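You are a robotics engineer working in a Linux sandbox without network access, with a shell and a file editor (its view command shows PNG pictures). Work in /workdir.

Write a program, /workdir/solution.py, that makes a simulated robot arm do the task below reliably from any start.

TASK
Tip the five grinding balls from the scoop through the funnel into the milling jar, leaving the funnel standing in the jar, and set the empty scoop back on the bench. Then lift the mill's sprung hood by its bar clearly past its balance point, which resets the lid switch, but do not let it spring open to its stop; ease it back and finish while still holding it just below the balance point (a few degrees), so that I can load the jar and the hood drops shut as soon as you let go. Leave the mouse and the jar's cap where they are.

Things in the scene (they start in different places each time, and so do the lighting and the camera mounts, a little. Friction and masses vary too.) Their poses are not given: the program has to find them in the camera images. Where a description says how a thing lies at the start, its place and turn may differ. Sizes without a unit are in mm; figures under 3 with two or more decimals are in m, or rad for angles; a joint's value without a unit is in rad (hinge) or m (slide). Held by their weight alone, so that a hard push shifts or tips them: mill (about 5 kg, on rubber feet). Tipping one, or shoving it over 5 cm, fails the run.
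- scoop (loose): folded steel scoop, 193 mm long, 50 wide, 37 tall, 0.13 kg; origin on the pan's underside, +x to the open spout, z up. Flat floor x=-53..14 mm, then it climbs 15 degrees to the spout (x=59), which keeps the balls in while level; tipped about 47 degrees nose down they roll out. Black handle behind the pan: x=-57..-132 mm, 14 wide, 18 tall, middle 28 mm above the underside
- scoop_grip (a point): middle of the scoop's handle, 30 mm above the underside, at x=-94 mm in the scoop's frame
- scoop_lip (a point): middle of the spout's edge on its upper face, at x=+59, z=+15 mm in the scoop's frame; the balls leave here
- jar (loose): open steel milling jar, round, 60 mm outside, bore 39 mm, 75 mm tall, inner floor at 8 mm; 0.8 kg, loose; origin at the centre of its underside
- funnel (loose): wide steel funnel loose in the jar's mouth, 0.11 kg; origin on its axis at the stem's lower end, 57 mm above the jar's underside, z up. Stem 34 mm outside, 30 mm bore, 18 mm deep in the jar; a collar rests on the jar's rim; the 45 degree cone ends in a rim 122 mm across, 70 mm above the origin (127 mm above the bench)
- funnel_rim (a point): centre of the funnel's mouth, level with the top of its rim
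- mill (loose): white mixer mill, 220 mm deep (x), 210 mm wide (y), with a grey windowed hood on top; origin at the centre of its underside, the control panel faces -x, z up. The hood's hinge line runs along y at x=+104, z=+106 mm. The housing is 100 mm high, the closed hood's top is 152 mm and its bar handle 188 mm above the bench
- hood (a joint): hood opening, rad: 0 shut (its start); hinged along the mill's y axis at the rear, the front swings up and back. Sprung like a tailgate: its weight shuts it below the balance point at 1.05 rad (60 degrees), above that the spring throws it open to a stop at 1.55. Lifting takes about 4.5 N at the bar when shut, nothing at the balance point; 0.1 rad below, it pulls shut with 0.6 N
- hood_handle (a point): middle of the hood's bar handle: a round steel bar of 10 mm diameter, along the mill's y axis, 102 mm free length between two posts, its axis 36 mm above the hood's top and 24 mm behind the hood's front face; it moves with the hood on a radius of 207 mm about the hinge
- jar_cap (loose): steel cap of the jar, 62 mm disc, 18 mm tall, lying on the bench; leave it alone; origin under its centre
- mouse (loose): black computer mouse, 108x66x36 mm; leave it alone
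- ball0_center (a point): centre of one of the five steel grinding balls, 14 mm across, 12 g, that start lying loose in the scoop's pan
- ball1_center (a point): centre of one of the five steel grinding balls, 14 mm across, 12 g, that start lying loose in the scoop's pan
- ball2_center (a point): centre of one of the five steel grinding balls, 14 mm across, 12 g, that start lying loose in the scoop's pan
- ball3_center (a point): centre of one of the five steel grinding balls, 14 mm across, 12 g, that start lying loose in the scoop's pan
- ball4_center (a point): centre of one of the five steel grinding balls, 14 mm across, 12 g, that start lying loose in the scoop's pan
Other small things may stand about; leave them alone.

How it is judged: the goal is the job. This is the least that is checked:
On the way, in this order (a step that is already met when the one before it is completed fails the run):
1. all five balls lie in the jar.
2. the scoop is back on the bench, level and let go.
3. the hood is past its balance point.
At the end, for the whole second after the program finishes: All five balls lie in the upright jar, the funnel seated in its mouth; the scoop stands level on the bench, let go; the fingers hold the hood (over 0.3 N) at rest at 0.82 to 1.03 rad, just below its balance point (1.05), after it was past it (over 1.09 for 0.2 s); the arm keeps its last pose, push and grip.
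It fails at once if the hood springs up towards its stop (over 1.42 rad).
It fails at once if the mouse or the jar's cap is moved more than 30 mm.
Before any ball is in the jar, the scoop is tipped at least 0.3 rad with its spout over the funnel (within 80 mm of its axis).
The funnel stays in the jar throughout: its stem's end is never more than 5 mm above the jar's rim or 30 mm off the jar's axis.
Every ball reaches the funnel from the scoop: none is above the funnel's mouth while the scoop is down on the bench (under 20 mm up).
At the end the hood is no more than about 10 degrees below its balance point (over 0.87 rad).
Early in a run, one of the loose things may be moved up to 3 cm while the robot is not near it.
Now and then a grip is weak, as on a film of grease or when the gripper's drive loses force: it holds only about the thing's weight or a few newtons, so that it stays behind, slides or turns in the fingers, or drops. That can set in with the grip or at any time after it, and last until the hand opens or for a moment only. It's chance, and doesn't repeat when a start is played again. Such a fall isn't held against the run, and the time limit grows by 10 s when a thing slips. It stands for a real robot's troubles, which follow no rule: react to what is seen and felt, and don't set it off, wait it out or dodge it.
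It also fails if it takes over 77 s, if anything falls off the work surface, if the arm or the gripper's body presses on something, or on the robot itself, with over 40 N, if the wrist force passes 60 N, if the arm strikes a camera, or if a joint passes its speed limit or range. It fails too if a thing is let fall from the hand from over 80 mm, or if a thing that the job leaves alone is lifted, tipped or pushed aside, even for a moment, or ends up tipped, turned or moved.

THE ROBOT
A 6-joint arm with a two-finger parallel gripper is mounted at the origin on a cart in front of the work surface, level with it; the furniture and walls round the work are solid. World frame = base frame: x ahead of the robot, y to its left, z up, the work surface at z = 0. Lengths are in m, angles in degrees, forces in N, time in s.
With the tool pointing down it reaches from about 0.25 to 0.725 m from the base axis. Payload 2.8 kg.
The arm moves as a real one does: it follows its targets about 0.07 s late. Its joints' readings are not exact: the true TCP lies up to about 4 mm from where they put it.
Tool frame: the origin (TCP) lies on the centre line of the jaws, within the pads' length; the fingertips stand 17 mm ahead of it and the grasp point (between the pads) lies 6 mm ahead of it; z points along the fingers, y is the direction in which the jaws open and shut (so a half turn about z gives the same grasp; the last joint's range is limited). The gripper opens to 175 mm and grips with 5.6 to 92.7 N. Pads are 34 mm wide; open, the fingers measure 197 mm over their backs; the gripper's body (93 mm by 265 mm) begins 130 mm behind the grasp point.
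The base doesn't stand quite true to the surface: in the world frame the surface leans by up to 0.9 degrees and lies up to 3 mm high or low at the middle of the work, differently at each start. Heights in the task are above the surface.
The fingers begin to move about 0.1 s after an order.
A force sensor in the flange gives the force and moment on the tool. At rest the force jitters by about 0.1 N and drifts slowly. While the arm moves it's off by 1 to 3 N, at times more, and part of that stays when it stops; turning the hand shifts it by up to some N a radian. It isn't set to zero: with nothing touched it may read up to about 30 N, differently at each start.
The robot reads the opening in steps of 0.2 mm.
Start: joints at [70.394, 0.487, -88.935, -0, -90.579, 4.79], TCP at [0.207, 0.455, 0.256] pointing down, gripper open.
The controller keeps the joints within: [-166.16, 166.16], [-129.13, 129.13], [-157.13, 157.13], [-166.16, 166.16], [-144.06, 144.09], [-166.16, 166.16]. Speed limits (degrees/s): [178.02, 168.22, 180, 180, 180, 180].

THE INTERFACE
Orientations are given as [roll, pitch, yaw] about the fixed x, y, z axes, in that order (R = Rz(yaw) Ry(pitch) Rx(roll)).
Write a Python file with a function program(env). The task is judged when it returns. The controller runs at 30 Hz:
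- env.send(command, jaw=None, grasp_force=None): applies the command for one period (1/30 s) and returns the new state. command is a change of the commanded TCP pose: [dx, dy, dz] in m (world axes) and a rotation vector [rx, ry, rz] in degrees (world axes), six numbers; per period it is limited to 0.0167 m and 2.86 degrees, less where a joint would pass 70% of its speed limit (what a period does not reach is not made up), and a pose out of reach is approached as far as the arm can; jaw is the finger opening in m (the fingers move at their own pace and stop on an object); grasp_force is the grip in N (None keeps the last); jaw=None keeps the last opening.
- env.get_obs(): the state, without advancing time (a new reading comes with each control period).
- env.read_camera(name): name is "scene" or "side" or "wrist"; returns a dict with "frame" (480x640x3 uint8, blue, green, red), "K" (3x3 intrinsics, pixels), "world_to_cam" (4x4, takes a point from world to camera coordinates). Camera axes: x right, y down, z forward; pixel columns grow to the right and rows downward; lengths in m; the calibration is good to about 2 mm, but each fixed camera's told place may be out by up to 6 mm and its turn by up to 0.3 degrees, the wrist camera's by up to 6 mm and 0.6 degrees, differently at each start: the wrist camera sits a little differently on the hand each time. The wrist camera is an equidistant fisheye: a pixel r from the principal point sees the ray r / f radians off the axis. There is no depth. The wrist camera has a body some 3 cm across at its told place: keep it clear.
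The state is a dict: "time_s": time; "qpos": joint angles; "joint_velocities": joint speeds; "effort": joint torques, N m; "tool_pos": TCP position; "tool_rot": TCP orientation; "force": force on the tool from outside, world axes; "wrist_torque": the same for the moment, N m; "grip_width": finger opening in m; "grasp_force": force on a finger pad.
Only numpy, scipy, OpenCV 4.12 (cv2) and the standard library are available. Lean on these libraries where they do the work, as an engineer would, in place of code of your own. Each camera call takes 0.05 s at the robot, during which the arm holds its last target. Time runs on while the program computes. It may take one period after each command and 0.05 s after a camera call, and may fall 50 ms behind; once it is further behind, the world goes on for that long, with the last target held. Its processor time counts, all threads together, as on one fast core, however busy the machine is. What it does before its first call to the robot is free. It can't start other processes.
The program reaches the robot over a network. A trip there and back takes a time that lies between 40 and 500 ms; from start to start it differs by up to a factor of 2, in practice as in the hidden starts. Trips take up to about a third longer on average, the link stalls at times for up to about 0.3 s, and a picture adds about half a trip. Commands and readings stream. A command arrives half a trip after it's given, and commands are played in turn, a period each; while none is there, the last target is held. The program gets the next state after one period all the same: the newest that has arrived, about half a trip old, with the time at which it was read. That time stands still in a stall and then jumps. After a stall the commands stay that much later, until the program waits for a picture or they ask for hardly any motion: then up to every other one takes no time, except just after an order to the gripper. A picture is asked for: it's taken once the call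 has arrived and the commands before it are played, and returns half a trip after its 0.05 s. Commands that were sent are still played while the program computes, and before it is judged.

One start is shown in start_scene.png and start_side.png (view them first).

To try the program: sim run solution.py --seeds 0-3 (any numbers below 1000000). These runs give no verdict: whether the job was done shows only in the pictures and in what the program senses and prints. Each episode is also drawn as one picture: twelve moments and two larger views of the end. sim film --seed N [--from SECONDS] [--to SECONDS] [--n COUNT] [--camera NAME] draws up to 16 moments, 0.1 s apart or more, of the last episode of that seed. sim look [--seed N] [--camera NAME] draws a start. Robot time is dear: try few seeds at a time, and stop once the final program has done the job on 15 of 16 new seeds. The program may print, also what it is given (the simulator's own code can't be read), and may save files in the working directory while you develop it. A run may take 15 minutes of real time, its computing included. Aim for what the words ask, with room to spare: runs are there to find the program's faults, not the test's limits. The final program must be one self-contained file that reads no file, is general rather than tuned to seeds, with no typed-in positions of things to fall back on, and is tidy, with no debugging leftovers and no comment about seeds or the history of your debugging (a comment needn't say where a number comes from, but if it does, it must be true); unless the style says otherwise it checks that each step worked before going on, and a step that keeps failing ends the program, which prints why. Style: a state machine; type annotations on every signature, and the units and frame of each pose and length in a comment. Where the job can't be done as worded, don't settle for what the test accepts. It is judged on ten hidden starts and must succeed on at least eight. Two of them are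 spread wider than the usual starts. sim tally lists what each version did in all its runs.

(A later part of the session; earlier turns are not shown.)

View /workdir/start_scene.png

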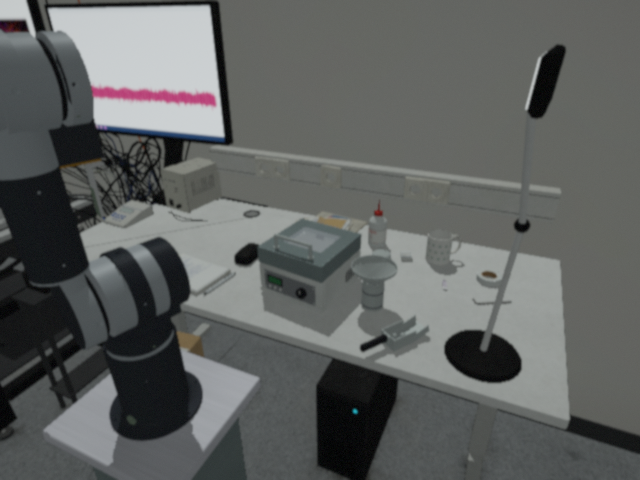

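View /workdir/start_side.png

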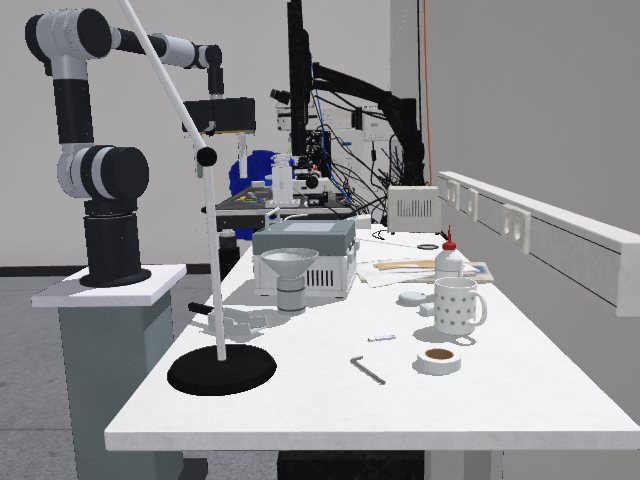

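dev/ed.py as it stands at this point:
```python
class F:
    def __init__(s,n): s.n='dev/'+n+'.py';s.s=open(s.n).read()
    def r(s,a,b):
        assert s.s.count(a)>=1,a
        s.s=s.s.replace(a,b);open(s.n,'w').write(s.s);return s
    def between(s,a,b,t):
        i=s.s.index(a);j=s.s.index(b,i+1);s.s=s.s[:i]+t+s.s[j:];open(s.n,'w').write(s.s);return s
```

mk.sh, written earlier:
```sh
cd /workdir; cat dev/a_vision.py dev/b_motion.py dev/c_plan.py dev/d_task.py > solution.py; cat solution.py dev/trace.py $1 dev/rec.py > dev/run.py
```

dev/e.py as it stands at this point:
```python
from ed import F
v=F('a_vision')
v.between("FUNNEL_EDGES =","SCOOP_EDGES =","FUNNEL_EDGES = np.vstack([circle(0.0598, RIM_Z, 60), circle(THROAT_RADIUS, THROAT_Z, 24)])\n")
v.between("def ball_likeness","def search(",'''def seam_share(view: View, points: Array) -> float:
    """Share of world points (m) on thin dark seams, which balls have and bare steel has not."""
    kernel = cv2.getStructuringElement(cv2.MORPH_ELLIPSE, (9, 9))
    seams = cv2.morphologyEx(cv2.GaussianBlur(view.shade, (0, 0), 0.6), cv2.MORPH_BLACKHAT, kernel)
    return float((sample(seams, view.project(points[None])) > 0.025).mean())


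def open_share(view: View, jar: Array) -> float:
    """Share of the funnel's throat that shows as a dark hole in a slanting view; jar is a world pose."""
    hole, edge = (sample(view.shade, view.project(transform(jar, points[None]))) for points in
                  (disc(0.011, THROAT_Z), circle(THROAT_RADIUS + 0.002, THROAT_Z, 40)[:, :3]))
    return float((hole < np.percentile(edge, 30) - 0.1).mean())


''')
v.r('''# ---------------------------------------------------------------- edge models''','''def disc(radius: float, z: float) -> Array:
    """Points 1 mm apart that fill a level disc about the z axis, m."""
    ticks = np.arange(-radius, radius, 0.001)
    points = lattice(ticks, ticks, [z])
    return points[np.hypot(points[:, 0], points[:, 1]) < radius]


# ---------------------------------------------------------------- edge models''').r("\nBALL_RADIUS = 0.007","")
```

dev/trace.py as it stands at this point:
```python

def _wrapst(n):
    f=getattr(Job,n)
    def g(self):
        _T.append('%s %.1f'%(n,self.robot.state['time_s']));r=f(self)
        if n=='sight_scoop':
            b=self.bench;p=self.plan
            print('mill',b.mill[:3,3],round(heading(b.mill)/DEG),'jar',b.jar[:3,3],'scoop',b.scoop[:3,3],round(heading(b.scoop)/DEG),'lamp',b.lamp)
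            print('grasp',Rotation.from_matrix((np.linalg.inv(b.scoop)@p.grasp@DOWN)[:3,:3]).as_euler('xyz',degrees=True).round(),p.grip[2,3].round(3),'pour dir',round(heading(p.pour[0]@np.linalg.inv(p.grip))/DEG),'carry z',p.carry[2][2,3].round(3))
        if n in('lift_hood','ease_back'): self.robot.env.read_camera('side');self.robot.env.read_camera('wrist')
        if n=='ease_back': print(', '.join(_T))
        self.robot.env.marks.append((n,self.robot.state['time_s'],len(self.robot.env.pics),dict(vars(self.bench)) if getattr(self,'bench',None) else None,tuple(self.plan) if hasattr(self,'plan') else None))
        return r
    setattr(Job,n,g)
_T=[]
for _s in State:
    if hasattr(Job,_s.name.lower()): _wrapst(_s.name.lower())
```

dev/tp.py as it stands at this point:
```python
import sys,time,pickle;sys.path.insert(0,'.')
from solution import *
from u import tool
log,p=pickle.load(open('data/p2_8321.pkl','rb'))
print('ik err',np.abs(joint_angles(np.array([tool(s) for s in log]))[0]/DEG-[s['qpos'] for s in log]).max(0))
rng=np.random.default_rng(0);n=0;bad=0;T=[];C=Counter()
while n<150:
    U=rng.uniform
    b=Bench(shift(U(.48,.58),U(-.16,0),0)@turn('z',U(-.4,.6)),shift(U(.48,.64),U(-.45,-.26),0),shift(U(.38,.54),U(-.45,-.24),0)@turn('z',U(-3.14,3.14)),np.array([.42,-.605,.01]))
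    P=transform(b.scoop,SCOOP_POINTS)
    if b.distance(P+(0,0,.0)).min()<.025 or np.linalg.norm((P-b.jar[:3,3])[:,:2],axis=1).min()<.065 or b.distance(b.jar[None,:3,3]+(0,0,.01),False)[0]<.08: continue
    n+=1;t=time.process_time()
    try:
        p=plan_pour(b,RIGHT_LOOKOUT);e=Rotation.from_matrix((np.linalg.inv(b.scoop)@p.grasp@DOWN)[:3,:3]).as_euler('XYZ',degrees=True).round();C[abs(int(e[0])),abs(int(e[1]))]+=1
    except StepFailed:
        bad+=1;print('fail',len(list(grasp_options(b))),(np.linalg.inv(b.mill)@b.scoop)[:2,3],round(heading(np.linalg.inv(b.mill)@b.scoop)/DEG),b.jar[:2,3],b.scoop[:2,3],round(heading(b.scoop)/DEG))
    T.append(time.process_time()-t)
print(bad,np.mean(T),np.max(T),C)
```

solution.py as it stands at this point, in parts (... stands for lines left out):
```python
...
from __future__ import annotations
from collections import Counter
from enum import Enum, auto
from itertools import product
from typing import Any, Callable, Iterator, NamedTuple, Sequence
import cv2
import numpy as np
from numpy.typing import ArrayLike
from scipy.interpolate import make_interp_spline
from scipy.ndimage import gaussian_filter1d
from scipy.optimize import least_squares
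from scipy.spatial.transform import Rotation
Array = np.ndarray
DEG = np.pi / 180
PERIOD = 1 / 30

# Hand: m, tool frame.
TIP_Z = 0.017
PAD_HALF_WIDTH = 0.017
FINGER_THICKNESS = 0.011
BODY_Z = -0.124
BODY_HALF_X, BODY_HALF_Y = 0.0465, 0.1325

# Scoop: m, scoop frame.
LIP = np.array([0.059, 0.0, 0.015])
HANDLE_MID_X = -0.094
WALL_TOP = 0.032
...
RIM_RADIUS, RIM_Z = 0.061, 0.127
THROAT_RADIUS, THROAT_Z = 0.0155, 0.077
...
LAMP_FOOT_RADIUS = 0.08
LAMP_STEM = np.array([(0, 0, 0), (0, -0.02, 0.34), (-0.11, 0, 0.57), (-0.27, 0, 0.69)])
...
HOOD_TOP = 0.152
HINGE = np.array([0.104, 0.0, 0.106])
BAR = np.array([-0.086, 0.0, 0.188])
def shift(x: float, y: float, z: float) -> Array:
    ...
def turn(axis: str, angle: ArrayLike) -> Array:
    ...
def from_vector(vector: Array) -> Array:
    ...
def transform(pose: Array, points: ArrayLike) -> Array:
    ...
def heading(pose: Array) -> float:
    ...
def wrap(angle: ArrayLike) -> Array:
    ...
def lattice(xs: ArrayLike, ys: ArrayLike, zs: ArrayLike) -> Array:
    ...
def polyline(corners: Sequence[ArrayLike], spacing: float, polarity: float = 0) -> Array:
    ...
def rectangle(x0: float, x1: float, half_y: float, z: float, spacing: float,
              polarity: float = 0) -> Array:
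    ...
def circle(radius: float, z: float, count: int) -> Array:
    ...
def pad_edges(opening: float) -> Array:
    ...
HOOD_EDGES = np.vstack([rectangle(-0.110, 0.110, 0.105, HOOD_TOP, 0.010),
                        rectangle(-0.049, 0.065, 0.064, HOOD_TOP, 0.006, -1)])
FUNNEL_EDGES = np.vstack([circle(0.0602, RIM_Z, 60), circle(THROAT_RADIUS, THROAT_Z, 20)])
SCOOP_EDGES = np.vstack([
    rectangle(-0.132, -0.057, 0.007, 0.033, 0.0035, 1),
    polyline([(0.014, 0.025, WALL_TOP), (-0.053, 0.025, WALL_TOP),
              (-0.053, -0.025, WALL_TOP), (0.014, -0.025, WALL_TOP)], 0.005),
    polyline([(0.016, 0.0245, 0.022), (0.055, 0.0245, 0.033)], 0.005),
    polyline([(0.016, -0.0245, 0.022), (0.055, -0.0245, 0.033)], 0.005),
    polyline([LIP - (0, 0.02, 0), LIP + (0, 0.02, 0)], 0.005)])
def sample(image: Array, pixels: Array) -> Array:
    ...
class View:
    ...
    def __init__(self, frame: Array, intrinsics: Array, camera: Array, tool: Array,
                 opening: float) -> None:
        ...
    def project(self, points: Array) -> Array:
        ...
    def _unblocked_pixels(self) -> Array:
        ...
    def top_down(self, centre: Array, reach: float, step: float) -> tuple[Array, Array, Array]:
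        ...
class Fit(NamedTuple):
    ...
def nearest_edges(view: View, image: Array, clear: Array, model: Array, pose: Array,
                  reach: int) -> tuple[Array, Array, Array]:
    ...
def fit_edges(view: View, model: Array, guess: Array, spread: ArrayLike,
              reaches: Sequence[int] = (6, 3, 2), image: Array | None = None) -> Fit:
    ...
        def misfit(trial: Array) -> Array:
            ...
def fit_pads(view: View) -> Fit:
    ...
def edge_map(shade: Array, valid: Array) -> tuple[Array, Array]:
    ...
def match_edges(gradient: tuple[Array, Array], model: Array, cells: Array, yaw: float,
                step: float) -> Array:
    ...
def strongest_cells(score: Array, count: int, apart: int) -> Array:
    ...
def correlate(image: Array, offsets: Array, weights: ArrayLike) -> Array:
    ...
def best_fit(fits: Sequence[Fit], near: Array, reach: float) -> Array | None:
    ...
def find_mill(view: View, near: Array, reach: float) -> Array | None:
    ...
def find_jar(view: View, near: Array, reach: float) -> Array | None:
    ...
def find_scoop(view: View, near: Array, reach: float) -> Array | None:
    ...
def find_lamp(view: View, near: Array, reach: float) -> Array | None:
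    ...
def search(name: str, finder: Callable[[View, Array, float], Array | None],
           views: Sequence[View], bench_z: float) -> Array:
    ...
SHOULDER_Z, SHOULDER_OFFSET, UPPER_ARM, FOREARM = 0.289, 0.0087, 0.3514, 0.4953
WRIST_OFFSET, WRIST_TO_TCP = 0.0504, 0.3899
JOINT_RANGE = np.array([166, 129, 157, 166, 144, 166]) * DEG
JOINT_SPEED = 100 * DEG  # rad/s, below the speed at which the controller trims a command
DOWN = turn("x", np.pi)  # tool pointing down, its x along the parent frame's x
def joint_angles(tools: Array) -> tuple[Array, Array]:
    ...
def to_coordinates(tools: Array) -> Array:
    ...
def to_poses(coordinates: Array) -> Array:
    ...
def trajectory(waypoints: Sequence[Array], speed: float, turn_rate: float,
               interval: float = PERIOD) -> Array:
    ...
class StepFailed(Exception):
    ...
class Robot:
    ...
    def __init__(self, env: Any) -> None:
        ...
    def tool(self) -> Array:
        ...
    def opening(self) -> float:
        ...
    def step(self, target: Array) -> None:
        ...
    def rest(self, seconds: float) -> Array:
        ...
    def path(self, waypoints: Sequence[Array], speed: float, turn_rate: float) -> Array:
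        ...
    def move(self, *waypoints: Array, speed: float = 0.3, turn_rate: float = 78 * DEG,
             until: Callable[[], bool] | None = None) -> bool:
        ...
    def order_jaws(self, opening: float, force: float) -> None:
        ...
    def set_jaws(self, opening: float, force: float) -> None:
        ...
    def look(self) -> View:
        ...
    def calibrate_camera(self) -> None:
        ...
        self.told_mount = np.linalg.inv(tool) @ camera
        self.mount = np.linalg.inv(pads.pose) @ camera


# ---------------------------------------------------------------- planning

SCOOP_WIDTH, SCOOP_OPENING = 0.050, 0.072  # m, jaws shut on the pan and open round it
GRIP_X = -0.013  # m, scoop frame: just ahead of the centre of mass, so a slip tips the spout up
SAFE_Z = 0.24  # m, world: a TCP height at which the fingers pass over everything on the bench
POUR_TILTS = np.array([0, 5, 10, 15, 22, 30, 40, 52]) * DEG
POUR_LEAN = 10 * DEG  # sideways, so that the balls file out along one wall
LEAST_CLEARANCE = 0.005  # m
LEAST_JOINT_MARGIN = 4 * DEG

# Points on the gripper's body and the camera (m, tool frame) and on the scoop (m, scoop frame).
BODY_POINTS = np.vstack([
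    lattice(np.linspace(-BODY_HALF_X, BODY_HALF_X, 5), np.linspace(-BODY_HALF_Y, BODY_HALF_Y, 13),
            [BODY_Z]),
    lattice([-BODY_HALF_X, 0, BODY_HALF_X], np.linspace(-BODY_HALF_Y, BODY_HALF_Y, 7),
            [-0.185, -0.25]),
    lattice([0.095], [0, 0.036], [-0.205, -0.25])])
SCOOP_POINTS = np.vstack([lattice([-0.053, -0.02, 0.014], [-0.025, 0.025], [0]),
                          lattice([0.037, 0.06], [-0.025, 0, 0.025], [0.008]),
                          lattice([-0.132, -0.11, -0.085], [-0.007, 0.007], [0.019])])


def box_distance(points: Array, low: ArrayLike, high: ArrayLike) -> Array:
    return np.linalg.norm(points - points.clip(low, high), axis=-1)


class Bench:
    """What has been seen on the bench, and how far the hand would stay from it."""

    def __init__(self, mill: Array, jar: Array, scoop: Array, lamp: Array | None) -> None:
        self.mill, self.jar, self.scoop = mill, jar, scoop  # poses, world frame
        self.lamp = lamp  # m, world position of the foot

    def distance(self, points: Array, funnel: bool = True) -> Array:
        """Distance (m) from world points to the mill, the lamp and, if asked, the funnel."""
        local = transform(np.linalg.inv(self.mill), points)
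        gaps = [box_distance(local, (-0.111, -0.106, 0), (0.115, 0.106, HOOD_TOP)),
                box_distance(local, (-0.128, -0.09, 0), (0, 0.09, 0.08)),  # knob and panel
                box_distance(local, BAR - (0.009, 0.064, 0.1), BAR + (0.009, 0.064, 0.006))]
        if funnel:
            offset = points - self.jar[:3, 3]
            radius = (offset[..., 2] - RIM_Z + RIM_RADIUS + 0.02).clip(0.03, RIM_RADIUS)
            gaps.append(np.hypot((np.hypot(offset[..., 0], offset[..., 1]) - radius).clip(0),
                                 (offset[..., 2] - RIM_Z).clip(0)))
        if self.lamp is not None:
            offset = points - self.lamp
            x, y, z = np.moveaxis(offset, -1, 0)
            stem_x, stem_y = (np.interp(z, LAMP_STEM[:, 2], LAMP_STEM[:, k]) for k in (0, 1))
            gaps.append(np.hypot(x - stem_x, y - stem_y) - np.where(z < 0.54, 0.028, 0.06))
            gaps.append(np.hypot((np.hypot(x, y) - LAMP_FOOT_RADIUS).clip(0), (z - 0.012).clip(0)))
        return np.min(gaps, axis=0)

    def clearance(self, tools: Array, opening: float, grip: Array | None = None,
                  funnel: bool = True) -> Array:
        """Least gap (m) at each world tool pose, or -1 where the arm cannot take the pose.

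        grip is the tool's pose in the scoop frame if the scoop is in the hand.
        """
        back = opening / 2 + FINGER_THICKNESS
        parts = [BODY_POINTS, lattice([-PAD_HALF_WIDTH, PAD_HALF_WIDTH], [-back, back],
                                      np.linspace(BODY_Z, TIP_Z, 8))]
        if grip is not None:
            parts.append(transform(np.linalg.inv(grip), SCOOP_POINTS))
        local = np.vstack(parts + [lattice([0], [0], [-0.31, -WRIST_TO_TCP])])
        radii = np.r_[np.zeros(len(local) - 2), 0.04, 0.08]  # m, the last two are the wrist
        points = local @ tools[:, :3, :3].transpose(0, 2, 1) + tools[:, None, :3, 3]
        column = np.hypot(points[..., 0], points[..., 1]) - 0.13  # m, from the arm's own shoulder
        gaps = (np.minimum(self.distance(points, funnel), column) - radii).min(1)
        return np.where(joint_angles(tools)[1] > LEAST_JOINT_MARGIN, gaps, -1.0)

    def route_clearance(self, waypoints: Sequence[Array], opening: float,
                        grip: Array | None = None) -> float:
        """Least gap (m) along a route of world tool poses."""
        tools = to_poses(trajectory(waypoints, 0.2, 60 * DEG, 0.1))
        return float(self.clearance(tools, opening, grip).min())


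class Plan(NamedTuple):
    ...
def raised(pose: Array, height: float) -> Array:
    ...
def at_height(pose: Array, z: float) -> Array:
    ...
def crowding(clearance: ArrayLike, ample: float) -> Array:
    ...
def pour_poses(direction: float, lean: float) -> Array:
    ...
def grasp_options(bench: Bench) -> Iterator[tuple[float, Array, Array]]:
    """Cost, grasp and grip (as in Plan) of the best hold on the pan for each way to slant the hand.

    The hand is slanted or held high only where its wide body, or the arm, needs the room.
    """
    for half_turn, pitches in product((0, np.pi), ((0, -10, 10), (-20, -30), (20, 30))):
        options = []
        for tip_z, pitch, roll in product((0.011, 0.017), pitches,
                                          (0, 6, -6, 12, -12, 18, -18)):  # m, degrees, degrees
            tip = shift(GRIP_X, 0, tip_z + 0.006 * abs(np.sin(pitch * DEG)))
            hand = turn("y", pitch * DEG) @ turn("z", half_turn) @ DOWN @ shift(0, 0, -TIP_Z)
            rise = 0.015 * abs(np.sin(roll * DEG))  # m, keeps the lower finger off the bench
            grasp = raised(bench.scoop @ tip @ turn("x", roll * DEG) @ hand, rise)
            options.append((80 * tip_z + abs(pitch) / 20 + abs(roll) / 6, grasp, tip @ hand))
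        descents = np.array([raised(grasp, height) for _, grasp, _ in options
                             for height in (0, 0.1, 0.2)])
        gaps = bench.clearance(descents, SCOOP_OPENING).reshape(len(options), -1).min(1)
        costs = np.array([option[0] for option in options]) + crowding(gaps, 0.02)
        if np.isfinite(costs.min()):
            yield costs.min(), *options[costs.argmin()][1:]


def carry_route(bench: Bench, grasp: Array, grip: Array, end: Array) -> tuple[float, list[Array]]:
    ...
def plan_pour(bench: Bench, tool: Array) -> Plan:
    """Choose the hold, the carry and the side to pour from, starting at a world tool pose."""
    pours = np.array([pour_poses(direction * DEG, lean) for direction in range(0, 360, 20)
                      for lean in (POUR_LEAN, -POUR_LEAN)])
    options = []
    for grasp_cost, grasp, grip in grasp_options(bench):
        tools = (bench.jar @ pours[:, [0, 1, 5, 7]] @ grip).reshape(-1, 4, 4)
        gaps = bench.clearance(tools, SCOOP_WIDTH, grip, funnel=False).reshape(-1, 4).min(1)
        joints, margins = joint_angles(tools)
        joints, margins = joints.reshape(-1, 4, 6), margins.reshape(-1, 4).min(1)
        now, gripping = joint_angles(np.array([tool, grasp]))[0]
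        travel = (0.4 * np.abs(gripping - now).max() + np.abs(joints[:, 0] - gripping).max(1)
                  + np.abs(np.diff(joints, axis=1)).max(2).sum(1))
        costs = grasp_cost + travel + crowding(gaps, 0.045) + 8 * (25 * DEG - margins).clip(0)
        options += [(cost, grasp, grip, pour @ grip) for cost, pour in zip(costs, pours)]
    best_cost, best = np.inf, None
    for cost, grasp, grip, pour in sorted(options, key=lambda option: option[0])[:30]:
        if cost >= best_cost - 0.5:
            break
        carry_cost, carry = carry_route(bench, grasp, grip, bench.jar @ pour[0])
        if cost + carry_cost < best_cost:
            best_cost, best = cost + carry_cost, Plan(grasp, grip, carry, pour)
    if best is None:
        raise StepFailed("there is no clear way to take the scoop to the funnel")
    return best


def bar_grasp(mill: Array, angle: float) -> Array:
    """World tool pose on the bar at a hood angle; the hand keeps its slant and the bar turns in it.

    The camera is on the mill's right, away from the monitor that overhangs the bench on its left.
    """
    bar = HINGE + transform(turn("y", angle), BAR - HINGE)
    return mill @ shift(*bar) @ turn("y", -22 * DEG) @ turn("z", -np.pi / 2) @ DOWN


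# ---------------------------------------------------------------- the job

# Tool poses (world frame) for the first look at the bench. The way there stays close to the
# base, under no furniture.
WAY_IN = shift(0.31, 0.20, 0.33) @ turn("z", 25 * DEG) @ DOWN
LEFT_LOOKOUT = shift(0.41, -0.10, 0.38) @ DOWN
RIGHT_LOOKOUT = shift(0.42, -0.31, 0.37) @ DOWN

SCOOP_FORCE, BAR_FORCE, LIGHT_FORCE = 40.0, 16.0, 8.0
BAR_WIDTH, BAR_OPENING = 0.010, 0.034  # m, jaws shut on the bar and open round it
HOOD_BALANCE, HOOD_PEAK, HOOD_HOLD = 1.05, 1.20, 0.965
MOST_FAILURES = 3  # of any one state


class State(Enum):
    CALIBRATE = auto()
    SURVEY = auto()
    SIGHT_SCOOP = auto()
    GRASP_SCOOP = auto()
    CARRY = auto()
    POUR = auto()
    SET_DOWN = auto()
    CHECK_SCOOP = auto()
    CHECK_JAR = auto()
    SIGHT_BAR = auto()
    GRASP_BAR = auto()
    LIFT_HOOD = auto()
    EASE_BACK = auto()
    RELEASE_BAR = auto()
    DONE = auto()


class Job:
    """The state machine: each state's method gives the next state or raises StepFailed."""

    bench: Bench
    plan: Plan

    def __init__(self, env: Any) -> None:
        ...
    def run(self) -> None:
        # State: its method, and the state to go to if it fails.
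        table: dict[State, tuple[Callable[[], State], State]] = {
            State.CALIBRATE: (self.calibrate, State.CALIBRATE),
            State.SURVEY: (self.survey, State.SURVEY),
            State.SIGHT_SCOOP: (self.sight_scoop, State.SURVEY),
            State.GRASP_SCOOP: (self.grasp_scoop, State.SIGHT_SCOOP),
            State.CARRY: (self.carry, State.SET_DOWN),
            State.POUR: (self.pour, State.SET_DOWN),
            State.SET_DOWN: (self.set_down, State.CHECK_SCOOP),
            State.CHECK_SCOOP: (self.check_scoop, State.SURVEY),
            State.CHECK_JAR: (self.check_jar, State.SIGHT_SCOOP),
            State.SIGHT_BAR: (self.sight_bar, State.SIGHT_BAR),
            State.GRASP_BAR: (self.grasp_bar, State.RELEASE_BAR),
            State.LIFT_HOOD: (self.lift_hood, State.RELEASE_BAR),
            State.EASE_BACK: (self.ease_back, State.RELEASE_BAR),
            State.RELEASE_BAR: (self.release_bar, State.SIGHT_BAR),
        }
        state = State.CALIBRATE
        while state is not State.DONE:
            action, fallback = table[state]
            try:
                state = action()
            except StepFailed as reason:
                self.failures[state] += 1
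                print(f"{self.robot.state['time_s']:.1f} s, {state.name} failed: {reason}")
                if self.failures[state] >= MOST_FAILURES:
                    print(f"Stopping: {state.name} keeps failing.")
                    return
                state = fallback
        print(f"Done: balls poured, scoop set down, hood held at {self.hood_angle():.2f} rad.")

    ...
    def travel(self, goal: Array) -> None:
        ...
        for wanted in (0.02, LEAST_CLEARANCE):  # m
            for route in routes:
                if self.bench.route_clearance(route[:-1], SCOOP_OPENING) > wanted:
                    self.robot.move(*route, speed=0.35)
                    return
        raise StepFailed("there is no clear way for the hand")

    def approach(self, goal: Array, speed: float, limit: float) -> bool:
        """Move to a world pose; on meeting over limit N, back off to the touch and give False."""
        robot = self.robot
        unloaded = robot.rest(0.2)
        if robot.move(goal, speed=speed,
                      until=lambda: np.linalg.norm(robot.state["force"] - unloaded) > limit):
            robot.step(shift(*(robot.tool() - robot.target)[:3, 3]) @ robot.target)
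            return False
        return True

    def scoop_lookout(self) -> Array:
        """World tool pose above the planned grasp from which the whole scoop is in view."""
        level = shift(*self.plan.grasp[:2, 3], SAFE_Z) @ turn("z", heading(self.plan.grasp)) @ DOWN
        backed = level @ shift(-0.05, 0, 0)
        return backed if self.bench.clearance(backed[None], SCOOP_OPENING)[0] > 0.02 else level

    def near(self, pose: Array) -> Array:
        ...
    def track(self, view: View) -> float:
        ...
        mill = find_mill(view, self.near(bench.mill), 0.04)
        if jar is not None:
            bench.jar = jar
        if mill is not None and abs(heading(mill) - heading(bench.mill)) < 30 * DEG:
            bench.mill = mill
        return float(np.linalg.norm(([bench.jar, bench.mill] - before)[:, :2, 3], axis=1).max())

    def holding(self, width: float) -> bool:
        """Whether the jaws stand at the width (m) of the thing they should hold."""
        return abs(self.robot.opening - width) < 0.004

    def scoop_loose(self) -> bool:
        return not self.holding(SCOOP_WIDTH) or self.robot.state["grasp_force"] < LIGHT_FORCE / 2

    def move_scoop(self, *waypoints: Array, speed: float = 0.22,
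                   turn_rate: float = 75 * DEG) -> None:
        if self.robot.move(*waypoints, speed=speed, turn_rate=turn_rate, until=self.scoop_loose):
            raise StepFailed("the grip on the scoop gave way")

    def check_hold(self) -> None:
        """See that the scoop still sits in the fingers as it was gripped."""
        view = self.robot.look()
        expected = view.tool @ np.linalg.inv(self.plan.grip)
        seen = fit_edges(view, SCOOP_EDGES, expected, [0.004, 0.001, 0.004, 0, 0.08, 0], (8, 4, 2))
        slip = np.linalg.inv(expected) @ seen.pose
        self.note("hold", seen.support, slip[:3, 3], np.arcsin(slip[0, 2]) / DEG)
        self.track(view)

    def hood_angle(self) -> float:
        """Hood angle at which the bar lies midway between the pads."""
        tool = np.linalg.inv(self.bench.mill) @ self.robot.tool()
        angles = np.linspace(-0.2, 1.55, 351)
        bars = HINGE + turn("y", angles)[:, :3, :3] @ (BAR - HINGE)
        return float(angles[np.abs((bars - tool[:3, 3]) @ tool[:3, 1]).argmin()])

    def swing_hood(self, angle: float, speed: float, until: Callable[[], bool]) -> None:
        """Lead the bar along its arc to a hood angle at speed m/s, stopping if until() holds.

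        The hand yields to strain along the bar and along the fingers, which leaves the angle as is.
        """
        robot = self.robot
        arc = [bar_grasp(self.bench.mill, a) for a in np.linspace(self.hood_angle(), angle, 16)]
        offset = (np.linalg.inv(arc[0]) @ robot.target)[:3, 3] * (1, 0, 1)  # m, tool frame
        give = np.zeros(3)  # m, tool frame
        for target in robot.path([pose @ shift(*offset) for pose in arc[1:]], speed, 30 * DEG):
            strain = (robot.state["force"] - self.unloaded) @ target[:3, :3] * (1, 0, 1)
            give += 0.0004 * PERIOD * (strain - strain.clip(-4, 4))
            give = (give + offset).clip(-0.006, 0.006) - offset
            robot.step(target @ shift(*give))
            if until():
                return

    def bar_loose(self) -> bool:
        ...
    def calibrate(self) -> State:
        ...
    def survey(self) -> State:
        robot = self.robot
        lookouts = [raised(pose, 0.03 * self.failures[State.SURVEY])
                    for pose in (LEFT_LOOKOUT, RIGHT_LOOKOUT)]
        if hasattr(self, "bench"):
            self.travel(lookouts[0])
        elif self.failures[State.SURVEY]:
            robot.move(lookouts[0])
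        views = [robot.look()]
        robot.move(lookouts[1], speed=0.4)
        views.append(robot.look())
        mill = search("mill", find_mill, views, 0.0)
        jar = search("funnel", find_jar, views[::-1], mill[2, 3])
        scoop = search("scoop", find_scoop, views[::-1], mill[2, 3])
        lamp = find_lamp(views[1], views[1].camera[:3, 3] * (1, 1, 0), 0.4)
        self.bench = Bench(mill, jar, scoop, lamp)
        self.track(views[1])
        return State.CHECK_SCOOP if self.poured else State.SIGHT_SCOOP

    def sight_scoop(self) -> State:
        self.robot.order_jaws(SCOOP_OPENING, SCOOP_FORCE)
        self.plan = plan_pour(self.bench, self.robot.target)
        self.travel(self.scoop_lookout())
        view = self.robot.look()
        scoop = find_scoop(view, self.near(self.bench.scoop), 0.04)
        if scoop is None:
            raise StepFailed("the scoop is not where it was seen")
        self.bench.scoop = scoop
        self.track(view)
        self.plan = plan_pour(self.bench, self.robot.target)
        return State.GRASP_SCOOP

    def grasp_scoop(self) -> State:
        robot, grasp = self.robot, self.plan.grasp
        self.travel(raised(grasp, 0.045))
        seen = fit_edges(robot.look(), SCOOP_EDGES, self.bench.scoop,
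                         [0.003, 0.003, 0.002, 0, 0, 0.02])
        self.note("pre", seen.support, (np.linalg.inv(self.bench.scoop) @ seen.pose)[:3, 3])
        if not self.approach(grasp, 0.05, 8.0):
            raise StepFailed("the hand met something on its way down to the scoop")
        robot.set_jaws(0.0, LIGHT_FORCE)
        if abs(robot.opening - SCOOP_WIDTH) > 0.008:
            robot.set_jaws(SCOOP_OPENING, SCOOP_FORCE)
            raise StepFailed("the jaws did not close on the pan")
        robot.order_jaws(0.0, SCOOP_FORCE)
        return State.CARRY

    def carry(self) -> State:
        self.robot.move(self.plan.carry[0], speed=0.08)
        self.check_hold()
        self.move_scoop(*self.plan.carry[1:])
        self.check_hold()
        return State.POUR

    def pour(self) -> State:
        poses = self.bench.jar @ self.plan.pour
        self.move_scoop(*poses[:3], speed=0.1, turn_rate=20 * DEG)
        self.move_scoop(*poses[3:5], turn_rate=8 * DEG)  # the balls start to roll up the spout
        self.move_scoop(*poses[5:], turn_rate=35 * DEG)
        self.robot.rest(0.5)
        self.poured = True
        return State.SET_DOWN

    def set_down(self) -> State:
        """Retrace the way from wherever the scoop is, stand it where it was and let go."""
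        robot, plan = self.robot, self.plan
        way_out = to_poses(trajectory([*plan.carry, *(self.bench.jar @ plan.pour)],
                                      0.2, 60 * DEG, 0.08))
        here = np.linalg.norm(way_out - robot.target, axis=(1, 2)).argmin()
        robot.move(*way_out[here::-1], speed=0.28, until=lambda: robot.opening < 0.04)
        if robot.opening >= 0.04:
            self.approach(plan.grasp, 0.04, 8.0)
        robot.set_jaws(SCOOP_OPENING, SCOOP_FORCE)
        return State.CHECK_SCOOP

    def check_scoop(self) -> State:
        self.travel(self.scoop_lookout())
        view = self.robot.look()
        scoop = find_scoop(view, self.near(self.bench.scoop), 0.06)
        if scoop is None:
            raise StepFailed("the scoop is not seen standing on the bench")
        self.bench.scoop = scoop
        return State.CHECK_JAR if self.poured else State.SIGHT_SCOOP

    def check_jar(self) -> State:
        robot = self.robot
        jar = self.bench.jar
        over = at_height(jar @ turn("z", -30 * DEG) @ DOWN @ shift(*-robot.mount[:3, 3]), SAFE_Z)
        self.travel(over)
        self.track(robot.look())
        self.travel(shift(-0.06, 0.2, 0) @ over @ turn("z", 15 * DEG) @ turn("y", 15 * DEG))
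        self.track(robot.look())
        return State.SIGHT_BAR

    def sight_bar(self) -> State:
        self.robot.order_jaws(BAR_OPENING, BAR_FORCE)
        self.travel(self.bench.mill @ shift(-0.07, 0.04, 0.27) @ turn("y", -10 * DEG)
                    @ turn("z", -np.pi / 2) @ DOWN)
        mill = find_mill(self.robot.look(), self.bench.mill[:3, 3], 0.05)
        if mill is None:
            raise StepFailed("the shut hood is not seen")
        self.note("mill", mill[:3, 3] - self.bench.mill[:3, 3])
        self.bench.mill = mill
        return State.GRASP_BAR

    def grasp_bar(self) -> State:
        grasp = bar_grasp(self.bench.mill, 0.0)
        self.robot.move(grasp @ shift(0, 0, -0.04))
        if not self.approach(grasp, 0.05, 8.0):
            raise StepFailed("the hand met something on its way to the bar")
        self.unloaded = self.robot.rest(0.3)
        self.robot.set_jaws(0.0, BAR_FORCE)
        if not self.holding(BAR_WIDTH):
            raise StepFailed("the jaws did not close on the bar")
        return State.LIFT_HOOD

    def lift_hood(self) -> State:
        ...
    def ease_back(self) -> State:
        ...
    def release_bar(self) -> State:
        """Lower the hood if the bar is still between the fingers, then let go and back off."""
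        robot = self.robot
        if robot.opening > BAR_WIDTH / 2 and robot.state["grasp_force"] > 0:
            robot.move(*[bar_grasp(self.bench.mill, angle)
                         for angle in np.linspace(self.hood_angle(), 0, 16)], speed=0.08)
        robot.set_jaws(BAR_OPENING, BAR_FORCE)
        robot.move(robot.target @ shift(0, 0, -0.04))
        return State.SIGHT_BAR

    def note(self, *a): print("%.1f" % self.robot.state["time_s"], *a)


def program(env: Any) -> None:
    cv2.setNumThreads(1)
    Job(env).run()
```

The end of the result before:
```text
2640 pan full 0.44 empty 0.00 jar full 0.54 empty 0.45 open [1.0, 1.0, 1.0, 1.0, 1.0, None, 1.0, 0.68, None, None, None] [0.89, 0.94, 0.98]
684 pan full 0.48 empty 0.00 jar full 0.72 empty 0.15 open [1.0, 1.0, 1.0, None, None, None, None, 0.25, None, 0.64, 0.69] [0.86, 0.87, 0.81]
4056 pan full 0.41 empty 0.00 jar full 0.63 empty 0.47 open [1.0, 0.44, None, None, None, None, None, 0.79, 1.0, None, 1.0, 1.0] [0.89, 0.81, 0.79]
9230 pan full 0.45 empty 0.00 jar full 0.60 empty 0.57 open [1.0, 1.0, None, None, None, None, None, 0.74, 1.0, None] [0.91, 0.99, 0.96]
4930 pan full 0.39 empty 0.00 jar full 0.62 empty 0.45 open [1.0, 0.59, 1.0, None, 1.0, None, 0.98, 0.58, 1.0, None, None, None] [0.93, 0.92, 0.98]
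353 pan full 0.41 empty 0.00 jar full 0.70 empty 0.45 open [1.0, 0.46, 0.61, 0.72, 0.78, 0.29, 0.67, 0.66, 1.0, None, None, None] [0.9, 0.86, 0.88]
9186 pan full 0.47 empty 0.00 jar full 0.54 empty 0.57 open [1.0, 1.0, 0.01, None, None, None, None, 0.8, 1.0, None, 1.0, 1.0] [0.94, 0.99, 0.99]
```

```bash
cd /workdir; cat > dev/e.py <<'E'
from ed import F
v=F('a_vision')
v.r('''def seam_share(''','''def scoop_swing(view: View, grip: Array) -> float:
    """Angle by which the held scoop has turned in the jaws; grip is the tool's pose in its frame."""
    pivot = shift(*transform(grip, (0, 0, TIP_Z / 2)))
    gripped = view.tool @ np.linalg.inv(grip)
    fits = [fit_edges(view, SCOOP_EDGES, gripped @ pivot @ turn("y", angle) @ np.linalg.inv(pivot),
                      [0.004, 0.001, 0.004, 0, 0.08, 0], (8, 4, 2))
            for angle in np.array([0, 20, -20, -40, -60]) * DEG]
    best = max(fits, key=lambda fit: fit.support)
    if best.support < fits[0].support + 0.08:
        best = fits[0]
    return float(np.arcsin((np.linalg.inv(gripped) @ best.pose)[0, 2]))


def seam_share(''')
p=F('c_plan')
p.r('''# Points on the gripper's body''','''# Keep-out box round the monitor that overhangs the bench: two corners, m, world frame.
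MONITOR_ZONE = (0.495, 0.105, 0.40), (0.62, 1.0, 1.0)

# Points on the gripper's body''')
p.between("    def distance(","        if self.lamp is not None",'''    def distance(self, points: Array, ignore: str = "") -> Array:
        """Distance (m) from world points to the nearest obstacle; ignore is "mill" or "funnel"."""
        gaps = [box_distance(points, *MONITOR_ZONE)]
        if ignore != "mill":
            local = transform(np.linalg.inv(self.mill), points)
            gaps += [box_distance(local, (-0.111, -0.106, 0), (0.115, 0.106, HOOD_TOP)),
                     box_distance(local, (-0.128, -0.09, 0), (0, 0.09, 0.08)),  # knob and panel
                     box_distance(local, BAR - (0.009, 0.064, 0.1), BAR + (0.009, 0.064, 0.006))]
        if ignore != "funnel":
            offset = points - self.jar[:3, 3]
            radius = (offset[..., 2] - RIM_Z + RIM_RADIUS + 0.02).clip(0.03, RIM_RADIUS)
            gaps.append(np.hypot((np.hypot(offset[..., 0], offset[..., 1]) - radius).clip(0),
                                 (offset[..., 2] - RIM_Z - 0.004).clip(0)))
''')
p.r("funnel: bool = True) -> Array:",'ignore: str = "") -> Array:').r("funnel=False",'ignore="funnel"')
p.between("        local = np.vstack(parts +","    def route_clearance",'''        joints, margins = joint_angles(tools)
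        hand = np.vstack(parts) @ tools[:, :3, :3].transpose(0, 2, 1) + tools[:, None, :3, 3]
        wrist = tools @ shift(0, 0, -WRIST_TO_TCP)
        links = np.stack([tools @ shift(0, 0, -0.32), wrist,
                          wrist @ turn("z", -joints[:, 5]) @ shift(0, -WRIST_OFFSET, 0)], 1)
        gaps = np.c_[self.distance(hand, ignore),
                     self.distance(links[..., :3, 3]) - 0.058,  # m, radius of the wrist's links
                     np.hypot(hand[..., 0], hand[..., 1]) - 0.13]  # m, radius of the shoulder
        return np.where(margins > LEAST_JOINT_MARGIN, gaps.min(1), -1.0)

''')
p.between("        for tip_z, pitch, roll in product","        descents =",'''        for low, pitch, roll in product((0.014, 0.018), np.array(pitches) * DEG,
                                        np.array([0, 4, -4, 8, -8, 12, -12]) * DEG):
            # low: m, from the bench to the lowest corner of the fingertips of an unrolled hand.
            tip = shift(GRIP_X, 0, low + 0.012 * abs(np.sin(pitch)))
            hand = turn("y", pitch) @ turn("z", half_turn) @ DOWN @ shift(0, 0, -TIP_Z)
            grasp = raised(bench.scoop @ tip @ turn("x", roll) @ hand, 0.025 * abs(np.sin(roll)))
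            options.append((100 * low + 3 * abs(pitch) + 10 * abs(roll), grasp, tip @ hand))
''')
p.s=p.s[:p.s.index("def bar_grasp")]+'''def on_bar(mill: Array, hold: Array, angle: float) -> Array:
    """World tool pose on the bar at a hood angle; the hand keeps its slant and the bar turns in it.

    hold is the tool's pose from the bar's middle, in the mill's axes.
    """
    return mill @ shift(*HINGE + transform(turn("y", angle), BAR - HINGE)) @ hold


def plan_bar_hold(bench: Bench) -> Array:
    """The hold (see on_bar) that leans least to the right to keep the arm clear of the monitor."""
    best_cost, best = np.inf, None
    for slant, lean, along in product(np.array([22, 12]) * DEG, np.arange(0, 41, 10) * DEG,
                                      (0, -0.018)):  # along: m, on the bar
        hold = (shift(0, along, 0) @ turn("y", -slant) @ turn("x", lean) @ turn("z", -np.pi / 2)
                @ DOWN @ shift(0, 0, -0.007 * np.sin(lean)))
        tools = np.array([on_bar(bench.mill, hold, a) for a in np.linspace(0, HOOD_PEAK, 9)])
        gap = bench.clearance(tools, BAR_OPENING, ignore="mill").min()
        cost = lean - slant - 5 * along + crowding(gap, 0.05)
        if cost < best_cost:
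            best_cost, best = cost, hold
    if best is None:
        raise StepFailed("there is no room to swing the hood")
    return best

'''
p.r("GRIP_X = -0.013","BAR_WIDTH, BAR_OPENING = 0.010, 0.030  # m, jaws shut on the bar and open round it\nHOOD_BALANCE, HOOD_PEAK, HOOD_HOLD = 1.05, 1.20, 0.965\nGRIP_X = -0.013")
t=F('d_task')
t.between("BAR_WIDTH, BAR_OPENING","MOST_FAILURES =","")
t.r("shift(0.41, -0.10, 0.38) @ DOWN",'shift(0.43, -0.10, 0.38) @ turn("y", -4 * DEG) @ DOWN').r("shift(0.42, -0.31, 0.37) @ DOWN",'shift(0.44, -0.31, 0.37) @ turn("y", -4 * DEG) @ DOWN')
t.between("    def approach","    def scoop_lookout",'''    def approach(self, goal: Array) -> float:
        """Creep to a world pose, backing off if the hand meets something; gives the m left to go."""
        robot = self.robot
        start, unloaded = robot.target, robot.rest(0.2)

        def touching() -> bool:
            return bool(np.linalg.norm(robot.state["force"] - unloaded) > TOUCH_FORCE)

        if not robot.move(goal, speed=0.035, until=touching):
            robot.rest(0.1)
            if not touching():
                return 0.0
        touch, back = robot.tool()[:3, 3], (start - goal)[:3, 3]
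        retreat = touch + 0.003 * back / np.linalg.norm(back) - robot.target[:3, 3]
        for _ in range(2):
            robot.step(shift(*retreat / 2) @ robot.target)
        return float(np.linalg.norm(goal[:3, 3] - touch))

''')
t.r("MOST_FAILURES =","TOUCH_FORCE = 7.0\nMOST_FAILURES =")
t.between("    def check_hold","    def hood_angle",'''    def check_hold(self) -> None:
        """See that the scoop still sits in the fingers as it was gripped."""
        view = self.robot.look()
        if self.scoop_loose():
            raise StepFailed("the grip on the scoop gave way")
        if abs(scoop_swing(view, self.plan.grip)) > 12 * DEG:
            raise StepFailed("the scoop has turned in the fingers")

''')
t.r("arc = [bar_grasp(self.bench.mill, a) for a in np.linspace(self.hood_angle(), angle, 16)]","arc = [on_bar(self.bench.mill, self.bar_hold, a)\n               for a in np.linspace(self.hood_angle(), angle, 16)]")
t.r("    plan: Plan\n","    plan: Plan\n    bar_hold: Array  # tool pose from the bar's middle, in the mill's axes\n")
t.r('''            self.travel(lookouts[0])
''','''            self.travel(lookouts[0])
            robot.set_jaws(FULL_OPENING, LIGHT_FORCE)
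''')
v.r("FINGER_THICKNESS = 0.011","FINGER_THICKNESS = 0.011\nFULL_OPENING = 0.175")
t.between("    def grasp_scoop","    def carry",'''    def grasp_scoop(self) -> State:
        robot, grasp = self.robot, self.plan.grasp
        self.travel(raised(grasp, 0.05))
        view = robot.look()
        seen = fit_edges(view, SCOOP_EDGES, self.bench.scoop, [0.003, 0.003, 0.002, 0, 0, 0.02])
        drift = (seen.pose - self.bench.scoop)[:2, 3]
        if self.track(view) > 0.01 or np.linalg.norm(drift) > 0.007 or seen.support < 0.3:
            raise StepFailed("something has moved since it was last seen")
        if self.approach(grasp) > 0.006:
            raise StepFailed("the hand met something on its way down to the scoop")
        robot.set_jaws(0.0, LIGHT_FORCE)
        if abs(robot.opening - SCOOP_WIDTH) > 0.008:
            robot.set_jaws(SCOOP_OPENING, LIGHT_FORCE)
            raise StepFailed("the jaws did not close on the pan")
        robot.order_jaws(0.0, SCOOP_FORCE)
        return State.CARRY

''')
t.r("        self.robot.rest(0.5)\n        self.poured","        self.robot.rest(0.2)\n        self.check_hold()\n        self.poured")
t.r('''            self.approach(plan.grasp, 0.04, 8.0)
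        robot.set_jaws(SCOOP_OPENING, SCOOP_FORCE)''','''            robot.order_jaws(0.0, LIGHT_FORCE)  # lets the scoop settle flat as it lands
            self.approach(plan.grasp)
        robot.set_jaws(SCOOP_OPENING, LIGHT_FORCE)''')
t.r("self.robot.order_jaws(SCOOP_OPENING, SCOOP_FORCE)","self.robot.order_jaws(SCOOP_OPENING, LIGHT_FORCE)")
t.r("        return State.CHECK_JAR if self.poured","        if seam_share(view, transform(scoop, PAN_POINTS)) > 0.05:\n            self.poured = False\n        return State.CHECK_JAR if self.poured")
p.r("\n\ndef box_distance","PAN_POINTS = lattice(np.arange(-0.040, 0.014, 0.001), np.arange(-0.012, 0.0125, 0.001), [0.009])\n\n\ndef box_distance")
t.between("    def check_jar","        self.unloaded = self.robot.rest",'''    def check_jar(self) -> State:
        """Look down into the jar for the balls, then aslant to see that none is stuck above it."""
        view = self.look_at_jar(0.0, 0.0)
        if seam_share(view, transform(self.bench.jar, disc(0.012, 0.015))) < 0.2:
            raise StepFailed("no balls are seen in the jar")
        view = self.look_at_jar(0.25, 25 * DEG)
        seams = seam_share(view, transform(self.bench.jar, disc(0.009, THROAT_Z)))
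        if open_share(view, self.bench.jar) < 0.75 and seams > 0.15:
            raise StepFailed("balls are stuck in the funnel's throat")
        return State.SIGHT_BAR

    def sight_bar(self) -> State:
        self.robot.order_jaws(BAR_OPENING, LIGHT_FORCE)
        shut = on_bar(self.bench.mill @ shift(0.03, 0, 0), plan_bar_hold(self.bench), 0.0)
        self.travel(raised(shut, 0.09 + 0.03 * self.failures[State.SIGHT_BAR]))
        mill = find_mill(self.robot.look(), self.bench.mill[:3, 3], 0.05)
        if mill is None:
            raise StepFailed("the shut hood is not seen")
        self.bench.mill = mill
        self.bar_hold = plan_bar_hold(self.bench)
        return State.GRASP_BAR

    def grasp_bar(self) -> State:
        grasp = on_bar(self.bench.mill, self.bar_hold, 0.0)
        self.robot.move(grasp @ shift(0, 0, -0.035), speed=0.2)
        if self.approach(grasp) > 0.004:
            raise StepFailed("the hand met something on its way to the bar")
''')
t.r('''    def holding(''','''    def look_at_jar(self, distance: float, slant: float) -> View:
        """Find the funnel with the camera distance m to one side of its axis, slanted towards it."""
        yaw = (-45 + 20 * self.failures[State.CHECK_JAR]) * DEG
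        camera = self.bench.jar @ turn("z", yaw) @ shift(-distance, 0, 0) @ turn("y", -slant) @ DOWN
        self.travel(at_height(camera @ shift(*-self.robot.mount[:3, 3]), SAFE_Z))
        view = self.robot.look()
        jar = find_jar(view, self.near(self.bench.jar), 0.04)
        if jar is None:
            raise StepFailed("the funnel is not seen standing in the jar")
        self.bench.jar = jar
        return view

    def holding(''')
t.r("(self.check_jar, State.SIGHT_SCOOP)","(self.check_jar, State.CHECK_JAR)")
t.between("        if robot.opening > BAR_WIDTH / 2","\n\ndef program",'''        if robot.opening > BAR_WIDTH / 2 and self.hood_angle() > 0.05:
            self.swing_hood(0.0, 0.08, lambda: robot.opening < BAR_WIDTH / 2)
        robot.set_jaws(BAR_OPENING, LIGHT_FORCE)
        robot.move(robot.target @ shift(0, 0, -0.04), speed=0.15)
        return State.SIGHT_BAR
''')
F('trace').r("_T=[]","""_T=[]
def _spy(n):
    f=globals()[n]
    def g(*a):
        r=f(*a);_T.append('[%s %.2f]'%(n[:7],r));return r
    globals()[n]=g
for _n in ('scoop_swing','seam_share','open_share'): _spy(_n)""").r("print(', '.join(_T))","print(' '.join(_T),'bar lean',round(np.arcsin(self.bar_hold[1,2])/DEG))")
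F('tp').r("U(-.16,0)","U(-.16,.06)").r("U(.48,.58)","U(.46,.60)").r("U(.48,.64)","U(.48,.67)").r("U(.38,.54),U(-.45,-.24)","U(.37,.54),U(-.45,-.19)").r("        p=plan_pour","        plan_bar_hold(b);p=plan_pour").r("except StepFailed:","except StepFailed as ex:").r("print('fail',","print(str(ex)[12:25],")
E
python3 dev/e.py; sh dev/mk.sh; OMP_NUM_THREADS=1 python3 dev/tp.py && sim run dev/run.py --seeds 4,6,9
```

```text
Still running in the background as job /tmp/bash_jobs.1000/84070f8b35b4 (pid 2626).
```

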